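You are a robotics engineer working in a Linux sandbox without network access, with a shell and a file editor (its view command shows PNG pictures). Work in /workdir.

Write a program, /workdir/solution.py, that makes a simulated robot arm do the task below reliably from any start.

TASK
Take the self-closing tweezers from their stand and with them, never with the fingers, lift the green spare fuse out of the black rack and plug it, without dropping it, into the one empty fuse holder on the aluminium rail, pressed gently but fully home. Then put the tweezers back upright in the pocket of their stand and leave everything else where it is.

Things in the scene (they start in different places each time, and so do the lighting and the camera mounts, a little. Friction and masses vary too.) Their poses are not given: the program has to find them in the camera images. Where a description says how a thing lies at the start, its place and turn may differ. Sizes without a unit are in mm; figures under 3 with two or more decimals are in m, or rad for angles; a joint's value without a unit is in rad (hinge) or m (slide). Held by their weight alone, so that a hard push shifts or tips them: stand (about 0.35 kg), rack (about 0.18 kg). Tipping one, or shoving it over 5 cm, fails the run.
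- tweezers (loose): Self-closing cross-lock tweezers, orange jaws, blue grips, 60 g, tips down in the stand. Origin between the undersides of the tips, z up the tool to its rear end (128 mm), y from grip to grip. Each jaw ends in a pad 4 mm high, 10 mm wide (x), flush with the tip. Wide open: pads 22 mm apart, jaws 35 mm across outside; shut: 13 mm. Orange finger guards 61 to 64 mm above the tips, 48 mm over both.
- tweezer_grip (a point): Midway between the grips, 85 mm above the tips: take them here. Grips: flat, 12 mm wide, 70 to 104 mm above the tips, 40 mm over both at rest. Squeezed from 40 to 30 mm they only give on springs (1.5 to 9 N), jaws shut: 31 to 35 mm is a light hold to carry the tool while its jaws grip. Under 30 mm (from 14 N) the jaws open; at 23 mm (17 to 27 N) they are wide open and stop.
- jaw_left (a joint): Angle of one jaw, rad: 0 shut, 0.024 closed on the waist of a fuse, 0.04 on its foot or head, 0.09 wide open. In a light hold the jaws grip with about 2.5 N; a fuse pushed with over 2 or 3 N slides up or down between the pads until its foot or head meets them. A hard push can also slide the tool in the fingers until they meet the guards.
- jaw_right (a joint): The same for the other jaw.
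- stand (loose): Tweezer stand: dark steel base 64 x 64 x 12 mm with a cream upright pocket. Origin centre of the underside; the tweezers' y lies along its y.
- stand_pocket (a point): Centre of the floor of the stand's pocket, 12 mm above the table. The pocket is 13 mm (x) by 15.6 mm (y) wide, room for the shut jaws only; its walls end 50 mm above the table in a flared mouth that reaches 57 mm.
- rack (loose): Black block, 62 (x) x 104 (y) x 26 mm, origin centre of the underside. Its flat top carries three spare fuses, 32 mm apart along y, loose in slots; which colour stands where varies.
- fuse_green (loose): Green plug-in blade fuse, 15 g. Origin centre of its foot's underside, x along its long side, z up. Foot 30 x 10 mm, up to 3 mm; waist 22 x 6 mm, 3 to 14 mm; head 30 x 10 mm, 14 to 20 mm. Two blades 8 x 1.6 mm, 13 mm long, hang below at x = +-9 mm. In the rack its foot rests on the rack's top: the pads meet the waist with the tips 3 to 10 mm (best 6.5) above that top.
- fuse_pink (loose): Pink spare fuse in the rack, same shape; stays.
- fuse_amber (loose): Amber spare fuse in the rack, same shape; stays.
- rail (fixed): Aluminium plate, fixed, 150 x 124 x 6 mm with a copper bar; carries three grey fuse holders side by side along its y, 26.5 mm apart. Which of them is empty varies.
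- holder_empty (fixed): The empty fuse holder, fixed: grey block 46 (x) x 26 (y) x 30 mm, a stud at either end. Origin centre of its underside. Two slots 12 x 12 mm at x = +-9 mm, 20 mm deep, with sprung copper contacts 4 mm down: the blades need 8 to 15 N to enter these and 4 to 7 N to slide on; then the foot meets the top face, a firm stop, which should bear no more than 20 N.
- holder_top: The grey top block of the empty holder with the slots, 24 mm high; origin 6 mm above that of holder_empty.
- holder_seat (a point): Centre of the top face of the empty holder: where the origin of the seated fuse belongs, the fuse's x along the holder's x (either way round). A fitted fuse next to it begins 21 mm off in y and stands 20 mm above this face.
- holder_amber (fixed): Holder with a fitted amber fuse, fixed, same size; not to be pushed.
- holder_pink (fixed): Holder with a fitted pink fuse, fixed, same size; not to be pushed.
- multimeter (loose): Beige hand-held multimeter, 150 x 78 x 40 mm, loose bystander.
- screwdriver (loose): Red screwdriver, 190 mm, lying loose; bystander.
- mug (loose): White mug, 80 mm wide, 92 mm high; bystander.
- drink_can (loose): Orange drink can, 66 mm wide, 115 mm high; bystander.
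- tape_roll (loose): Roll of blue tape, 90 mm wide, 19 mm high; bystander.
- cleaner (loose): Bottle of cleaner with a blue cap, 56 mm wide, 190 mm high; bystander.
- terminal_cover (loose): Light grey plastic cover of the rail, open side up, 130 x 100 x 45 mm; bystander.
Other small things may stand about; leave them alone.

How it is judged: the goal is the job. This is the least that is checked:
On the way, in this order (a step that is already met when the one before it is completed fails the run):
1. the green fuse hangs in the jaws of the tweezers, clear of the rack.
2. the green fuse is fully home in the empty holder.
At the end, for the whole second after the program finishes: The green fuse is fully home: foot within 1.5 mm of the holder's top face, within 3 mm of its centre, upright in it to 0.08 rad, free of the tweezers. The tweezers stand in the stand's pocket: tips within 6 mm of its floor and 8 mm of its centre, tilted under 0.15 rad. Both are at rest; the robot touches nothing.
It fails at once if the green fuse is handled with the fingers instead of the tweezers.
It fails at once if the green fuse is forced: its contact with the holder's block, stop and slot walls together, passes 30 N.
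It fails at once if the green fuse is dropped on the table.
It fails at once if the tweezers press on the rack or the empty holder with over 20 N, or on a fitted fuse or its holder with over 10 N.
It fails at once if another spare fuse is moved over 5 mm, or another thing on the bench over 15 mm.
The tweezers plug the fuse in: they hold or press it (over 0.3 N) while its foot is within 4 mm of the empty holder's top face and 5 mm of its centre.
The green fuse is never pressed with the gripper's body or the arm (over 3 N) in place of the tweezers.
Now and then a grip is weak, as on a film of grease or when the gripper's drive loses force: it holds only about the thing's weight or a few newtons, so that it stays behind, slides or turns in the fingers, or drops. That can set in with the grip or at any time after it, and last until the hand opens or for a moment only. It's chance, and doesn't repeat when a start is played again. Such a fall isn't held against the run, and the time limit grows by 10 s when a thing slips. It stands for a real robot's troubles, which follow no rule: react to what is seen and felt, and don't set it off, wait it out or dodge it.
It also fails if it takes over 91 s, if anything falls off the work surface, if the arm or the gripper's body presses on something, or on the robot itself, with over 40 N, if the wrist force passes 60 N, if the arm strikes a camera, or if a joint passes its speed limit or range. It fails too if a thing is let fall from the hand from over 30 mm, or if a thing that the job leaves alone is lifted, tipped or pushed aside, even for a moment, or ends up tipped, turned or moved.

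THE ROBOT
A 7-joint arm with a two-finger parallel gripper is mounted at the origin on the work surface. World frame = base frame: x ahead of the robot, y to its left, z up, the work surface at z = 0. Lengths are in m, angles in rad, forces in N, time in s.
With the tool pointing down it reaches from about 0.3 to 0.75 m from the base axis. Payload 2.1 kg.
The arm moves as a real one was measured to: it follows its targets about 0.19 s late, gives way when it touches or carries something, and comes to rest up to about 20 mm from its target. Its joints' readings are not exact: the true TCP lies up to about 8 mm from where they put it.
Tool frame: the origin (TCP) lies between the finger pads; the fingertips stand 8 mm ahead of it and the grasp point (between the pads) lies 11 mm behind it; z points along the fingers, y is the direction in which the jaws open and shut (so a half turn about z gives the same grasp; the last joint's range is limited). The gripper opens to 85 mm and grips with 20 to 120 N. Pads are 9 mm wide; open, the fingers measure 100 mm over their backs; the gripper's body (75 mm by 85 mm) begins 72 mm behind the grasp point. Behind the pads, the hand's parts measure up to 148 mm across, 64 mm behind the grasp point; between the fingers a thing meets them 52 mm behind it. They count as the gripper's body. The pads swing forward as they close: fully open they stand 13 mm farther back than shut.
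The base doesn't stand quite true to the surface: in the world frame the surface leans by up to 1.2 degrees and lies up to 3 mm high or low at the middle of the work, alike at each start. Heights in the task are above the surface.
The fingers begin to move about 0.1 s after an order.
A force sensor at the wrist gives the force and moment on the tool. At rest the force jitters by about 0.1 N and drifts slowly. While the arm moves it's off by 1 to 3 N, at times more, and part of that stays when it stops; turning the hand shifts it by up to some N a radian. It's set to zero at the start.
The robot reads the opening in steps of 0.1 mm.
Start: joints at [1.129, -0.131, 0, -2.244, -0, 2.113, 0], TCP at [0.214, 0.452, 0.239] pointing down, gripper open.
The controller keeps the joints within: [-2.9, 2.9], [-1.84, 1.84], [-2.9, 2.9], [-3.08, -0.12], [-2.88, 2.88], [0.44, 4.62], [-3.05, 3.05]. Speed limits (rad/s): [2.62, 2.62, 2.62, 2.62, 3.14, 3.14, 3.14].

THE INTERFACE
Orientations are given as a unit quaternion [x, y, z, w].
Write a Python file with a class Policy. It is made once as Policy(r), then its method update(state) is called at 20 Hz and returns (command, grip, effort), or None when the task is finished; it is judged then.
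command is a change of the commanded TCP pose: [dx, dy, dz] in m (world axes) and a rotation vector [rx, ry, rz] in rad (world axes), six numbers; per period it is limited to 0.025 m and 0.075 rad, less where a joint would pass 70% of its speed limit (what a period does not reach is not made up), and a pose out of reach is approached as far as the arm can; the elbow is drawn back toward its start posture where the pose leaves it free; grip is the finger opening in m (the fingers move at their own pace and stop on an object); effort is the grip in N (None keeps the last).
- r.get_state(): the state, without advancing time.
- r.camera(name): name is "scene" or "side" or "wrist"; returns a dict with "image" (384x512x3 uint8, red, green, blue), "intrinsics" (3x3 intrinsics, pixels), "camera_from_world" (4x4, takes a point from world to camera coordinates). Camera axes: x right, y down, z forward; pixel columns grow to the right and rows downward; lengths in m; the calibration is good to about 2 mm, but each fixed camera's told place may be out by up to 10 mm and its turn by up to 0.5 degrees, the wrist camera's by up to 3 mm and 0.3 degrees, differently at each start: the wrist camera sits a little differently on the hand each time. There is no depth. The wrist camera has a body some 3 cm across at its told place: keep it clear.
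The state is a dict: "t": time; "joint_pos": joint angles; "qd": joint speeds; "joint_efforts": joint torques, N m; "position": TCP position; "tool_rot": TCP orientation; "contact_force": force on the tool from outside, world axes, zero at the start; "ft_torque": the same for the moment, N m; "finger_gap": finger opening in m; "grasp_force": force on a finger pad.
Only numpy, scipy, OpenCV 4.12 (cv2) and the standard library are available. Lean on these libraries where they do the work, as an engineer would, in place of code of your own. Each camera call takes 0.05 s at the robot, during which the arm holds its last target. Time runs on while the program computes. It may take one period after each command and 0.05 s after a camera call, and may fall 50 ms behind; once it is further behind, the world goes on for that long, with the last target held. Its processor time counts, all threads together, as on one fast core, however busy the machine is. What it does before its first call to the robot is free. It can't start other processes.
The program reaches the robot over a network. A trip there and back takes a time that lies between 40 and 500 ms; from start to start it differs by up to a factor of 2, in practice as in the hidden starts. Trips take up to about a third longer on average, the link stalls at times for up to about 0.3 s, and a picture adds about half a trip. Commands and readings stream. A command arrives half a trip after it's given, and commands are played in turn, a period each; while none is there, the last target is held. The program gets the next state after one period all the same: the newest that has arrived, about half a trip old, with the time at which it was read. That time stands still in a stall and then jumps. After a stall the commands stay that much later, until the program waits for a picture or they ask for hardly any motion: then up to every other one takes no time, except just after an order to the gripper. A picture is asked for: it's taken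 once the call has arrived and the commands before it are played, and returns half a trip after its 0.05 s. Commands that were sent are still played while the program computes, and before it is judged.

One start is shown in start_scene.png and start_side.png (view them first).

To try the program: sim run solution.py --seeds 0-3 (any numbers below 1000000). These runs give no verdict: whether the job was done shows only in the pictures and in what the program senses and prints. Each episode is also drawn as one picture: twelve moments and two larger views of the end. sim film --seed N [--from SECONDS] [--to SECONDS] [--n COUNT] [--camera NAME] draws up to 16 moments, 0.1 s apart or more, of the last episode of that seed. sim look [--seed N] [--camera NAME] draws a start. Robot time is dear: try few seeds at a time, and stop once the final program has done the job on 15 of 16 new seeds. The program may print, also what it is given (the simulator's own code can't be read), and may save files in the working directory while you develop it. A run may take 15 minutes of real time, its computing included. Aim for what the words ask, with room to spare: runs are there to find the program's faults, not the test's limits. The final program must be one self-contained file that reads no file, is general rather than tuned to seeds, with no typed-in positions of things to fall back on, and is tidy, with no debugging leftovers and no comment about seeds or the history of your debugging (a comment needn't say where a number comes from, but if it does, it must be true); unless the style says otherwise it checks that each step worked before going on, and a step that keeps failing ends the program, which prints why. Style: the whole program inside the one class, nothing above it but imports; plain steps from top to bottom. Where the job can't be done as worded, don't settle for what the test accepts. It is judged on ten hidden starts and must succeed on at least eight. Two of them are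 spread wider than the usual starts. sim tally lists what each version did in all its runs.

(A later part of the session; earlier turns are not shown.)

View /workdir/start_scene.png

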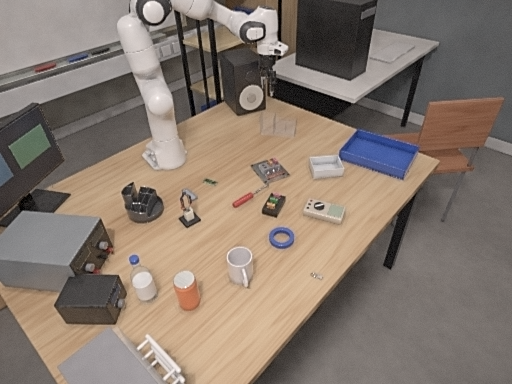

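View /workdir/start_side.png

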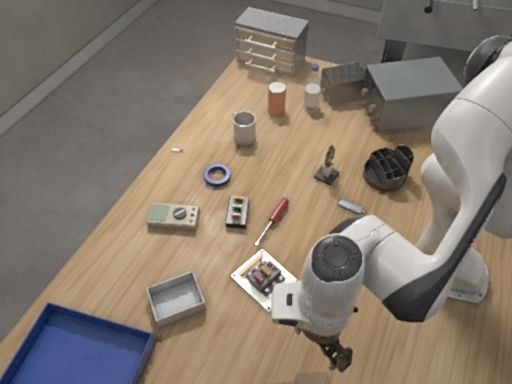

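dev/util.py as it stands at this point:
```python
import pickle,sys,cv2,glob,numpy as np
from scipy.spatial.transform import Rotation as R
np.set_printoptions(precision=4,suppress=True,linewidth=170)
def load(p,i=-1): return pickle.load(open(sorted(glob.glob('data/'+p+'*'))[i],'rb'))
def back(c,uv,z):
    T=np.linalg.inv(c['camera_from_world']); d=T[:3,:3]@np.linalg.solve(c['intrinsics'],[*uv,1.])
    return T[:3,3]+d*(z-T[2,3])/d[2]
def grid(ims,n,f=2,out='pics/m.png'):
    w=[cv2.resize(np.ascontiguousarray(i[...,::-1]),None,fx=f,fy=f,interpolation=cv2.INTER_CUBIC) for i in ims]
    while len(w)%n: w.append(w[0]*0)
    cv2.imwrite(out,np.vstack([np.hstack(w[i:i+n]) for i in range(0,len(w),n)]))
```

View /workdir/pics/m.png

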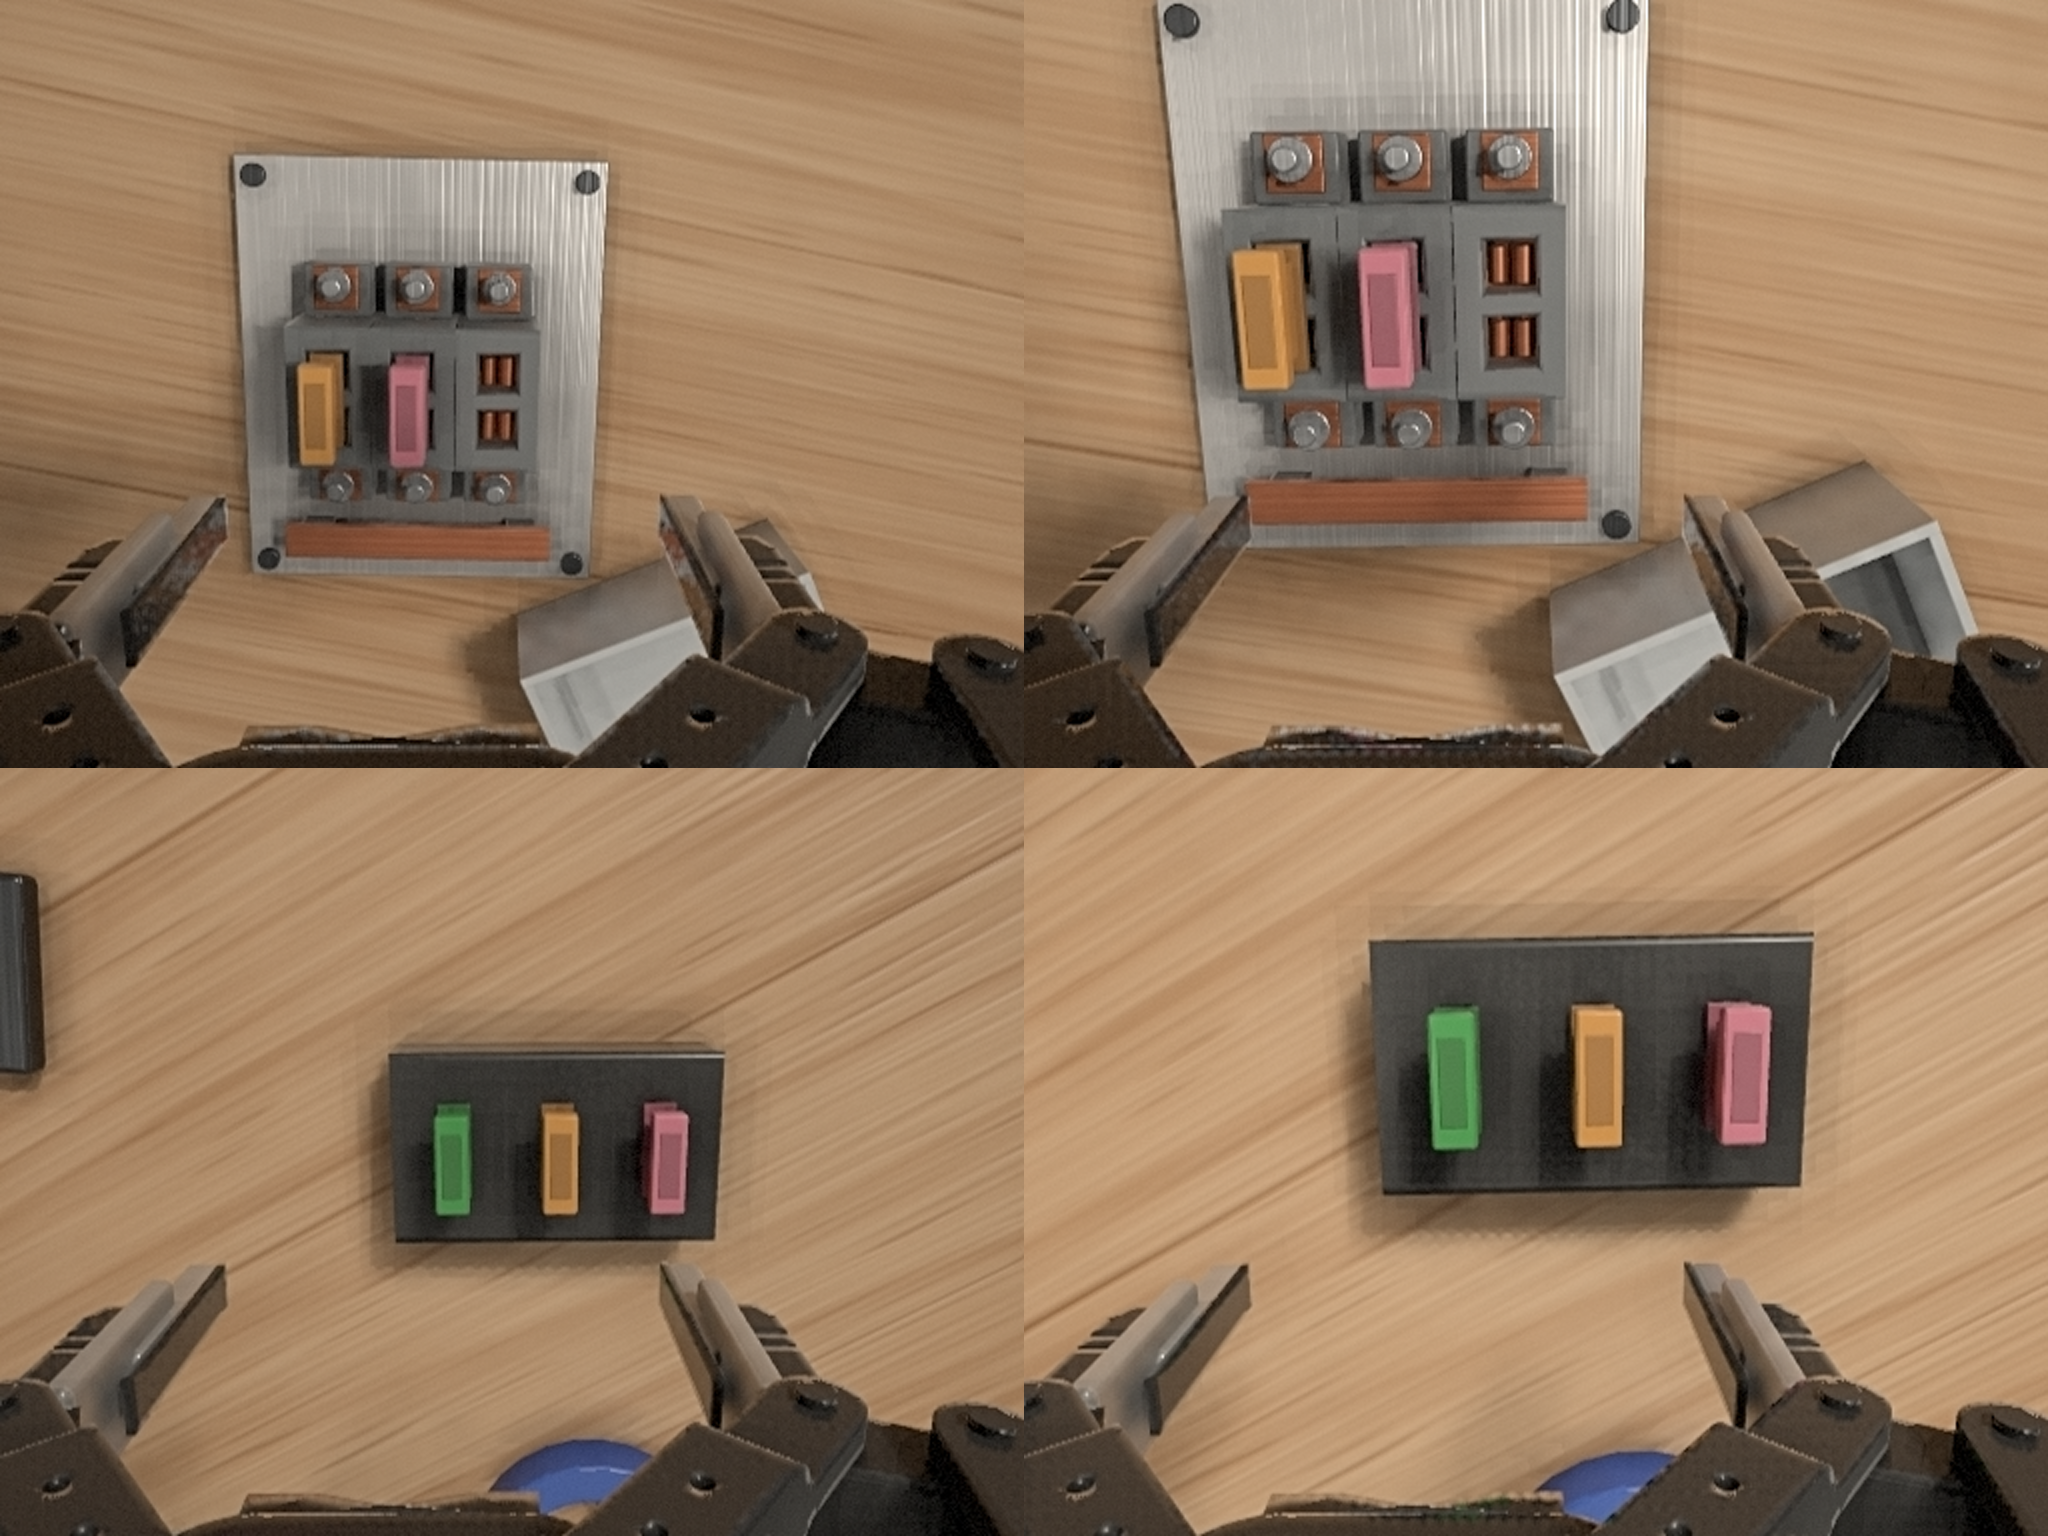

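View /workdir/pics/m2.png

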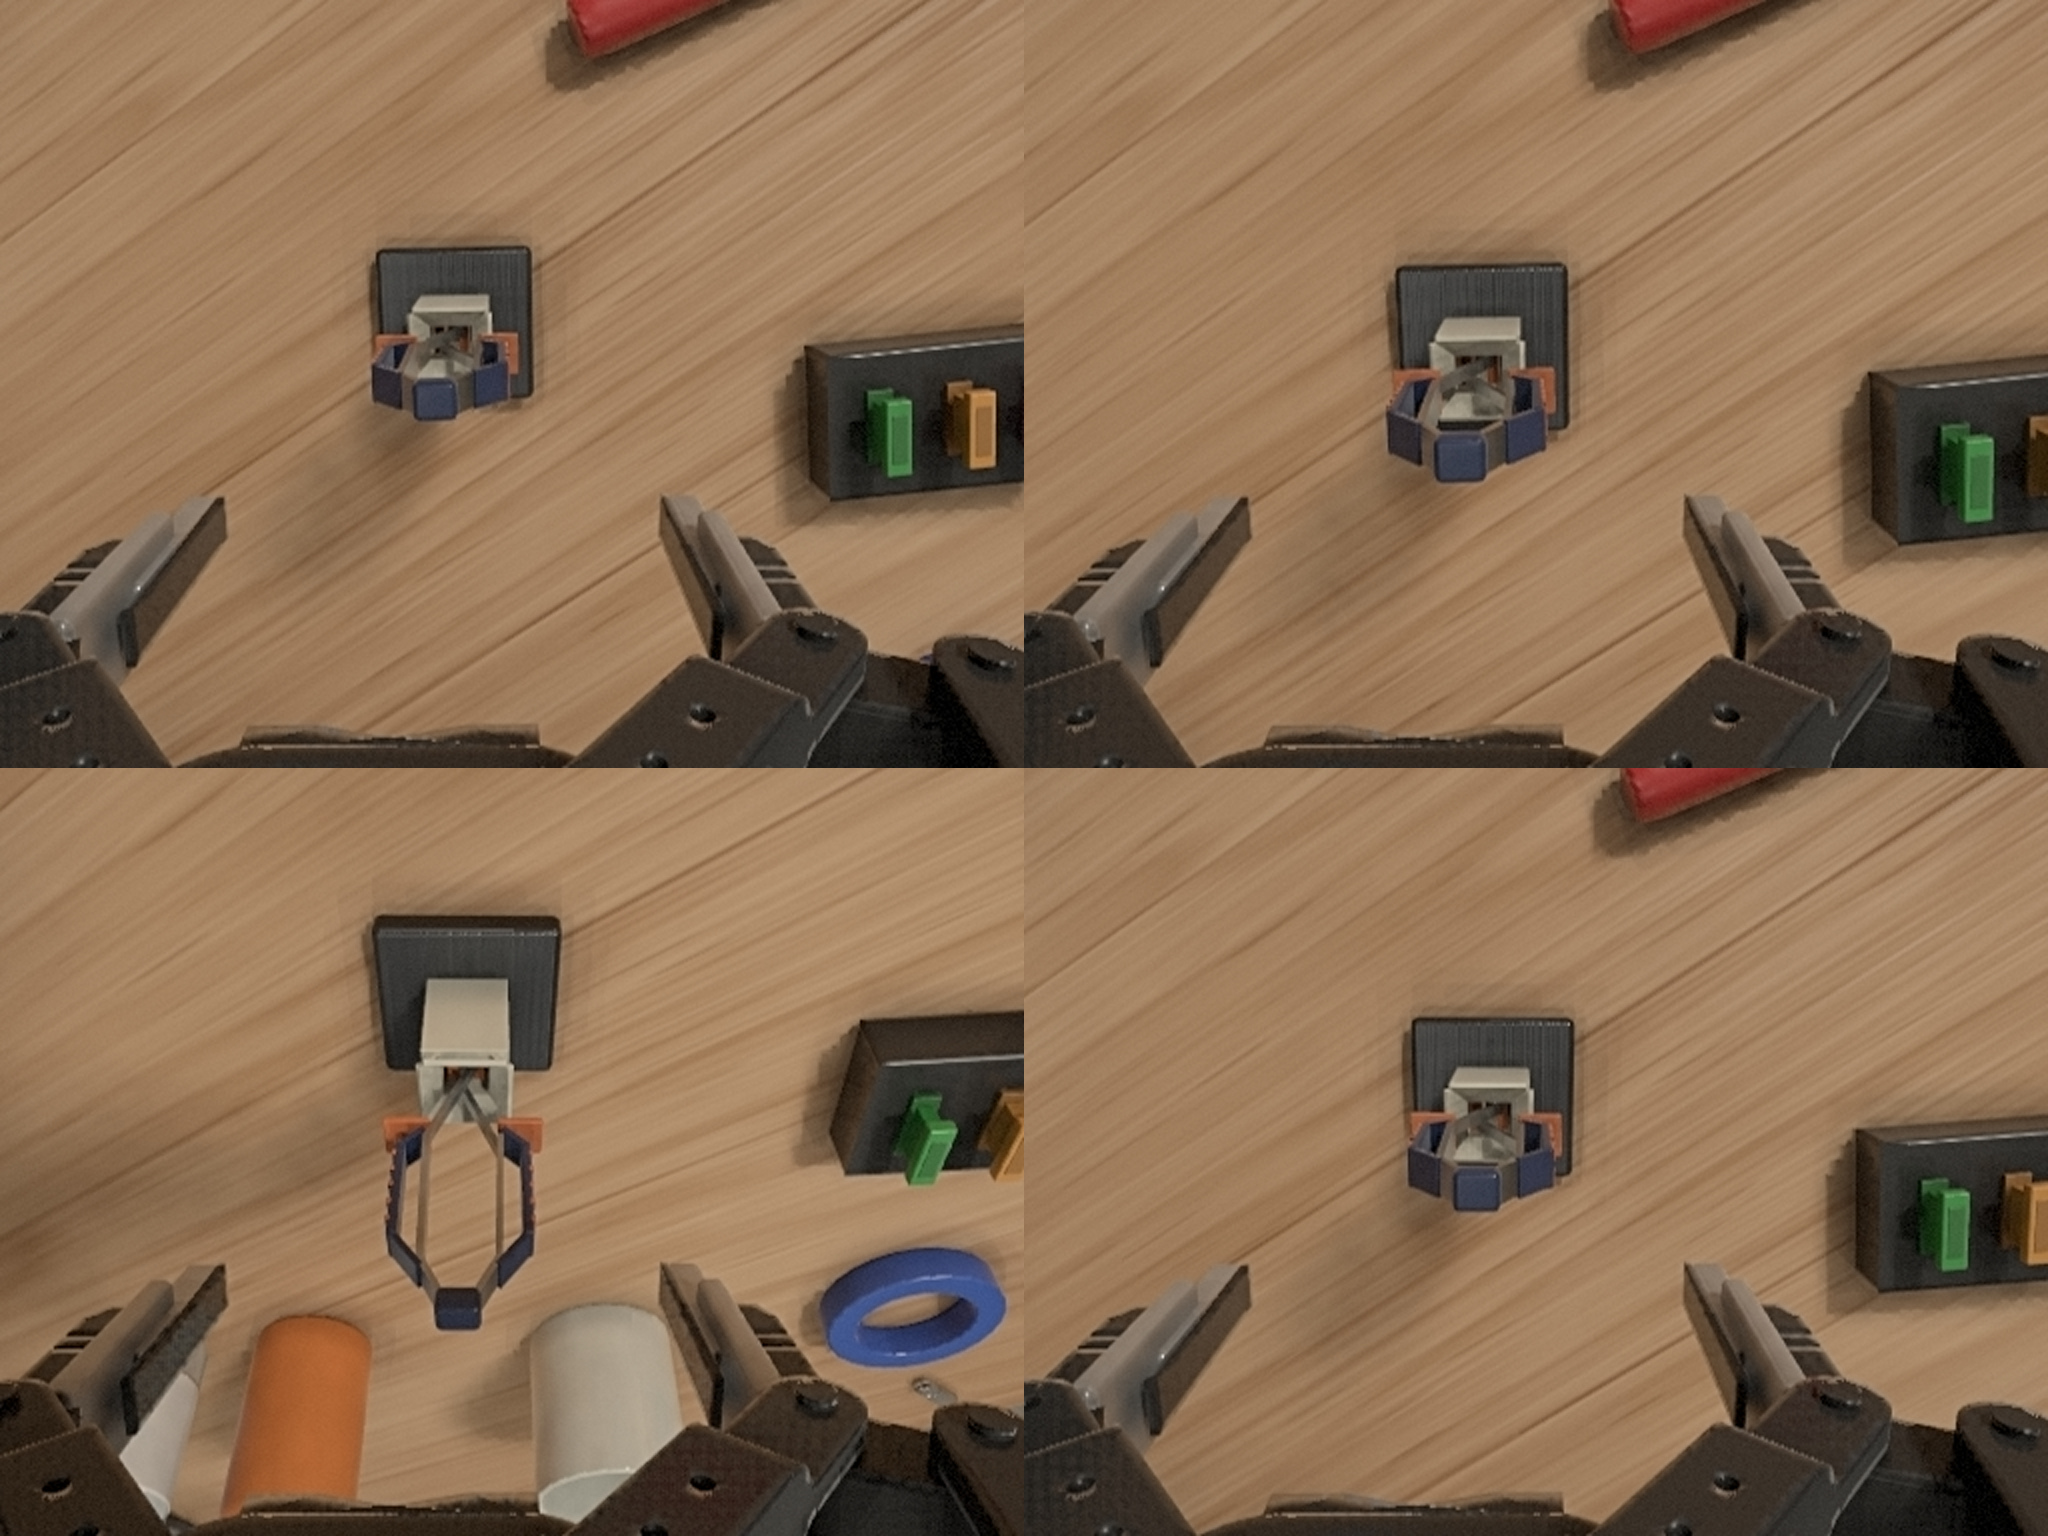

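```bash
cd /workdir; cat >> dev/util.py <<'E'
DH=[(0,.333,0),(0,0,-1),(0,.316,1),(.0825,0,1),(-.0825,.384,-1),(0,0,1),(.088,0,1)]
def fk(q,L=.107):
    T=np.eye(4);Z=[];O=[]
    for (a,d,al),t in zip(DH,q):
        ca,sa=(1,0) if al==0 else (0,al); c,s=np.cos(t),np.sin(t)
        T=T@np.array([[c,-s,0,a],[s*ca,c*ca,-sa,-d*sa],[s*sa,c*sa,ca,d*ca],[0,0,0,1]])
        Z.append(T[:3,2]);O.append(T[:3,3])
    p=T[:3,3]+T[:3,2]*L; Z=np.array(Z);O=np.array(O)
    return p,T[:3,:3],np.vstack([np.cross(Z,p-O).T,Z.T])
E
python3 -c "
import sys;sys.path.insert(0,'dev')
from util import *
log,p=load('p2')
for s in log[::150]:
  P,M,J=fk(s['joint_pos'],0); print(M.T@(s['position']-P),R.from_matrix(M.T@R.from_quat(s['tool_rot']).as_matrix()).as_rotvec())
import matplotlib; matplotlib.use('Agg'); import matplotlib.pyplot as plt
f,a=plt.subplots(7,3,figsize=(20,14))
L=[s for s in log if s['t']>19]
t=[s['t'] for s in L]
dq=[]
for s in L:
  P,M,J=fk(s['joint_pos'],.2578)
  dq.append(np.linalg.pinv(J)@np.r_[s['cp']-s['position'],(R.from_quat(s['cq'])*R.from_quat(s['tool_rot']).inv()).as_rotvec()])
dq=np.array(dq)
for j in range(7):
  a[j,0].plot(t,[s['joint_pos'][j] for s in L]);a[j,1].plot(t,[s['joint_efforts'][j] for s in L]);a[j,2].plot(t,dq[:,j])
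plt.tight_layout();plt.savefig('pics/m.png',dpi=90)
"
```

View /workdir/pics/m.png

```text
[-0.     -0.      0.2904] [ 0. -0.  0.]
[-0.     -0.      0.2904] [ 0. -0.  0.]
[-0.     -0.      0.2904] [ 0. -0.  0.]
[-0.     -0.      0.2904] [ 0. -0.  0.]
[-0.     -0.      0.2904] [ 0. -0. -0.]
[-0.     -0.      0.2904] [ 0. -0.  0.]
Traceback (most recent call last):
  File "<string>", line 7, in <module>
    import matplotlib; matplotlib.use('Agg'); import matplotlib.pyplot as plt
    ^^^^^^^^^^^^^^^^^
ModuleNotFoundError: No module named 'matplotlib'
```

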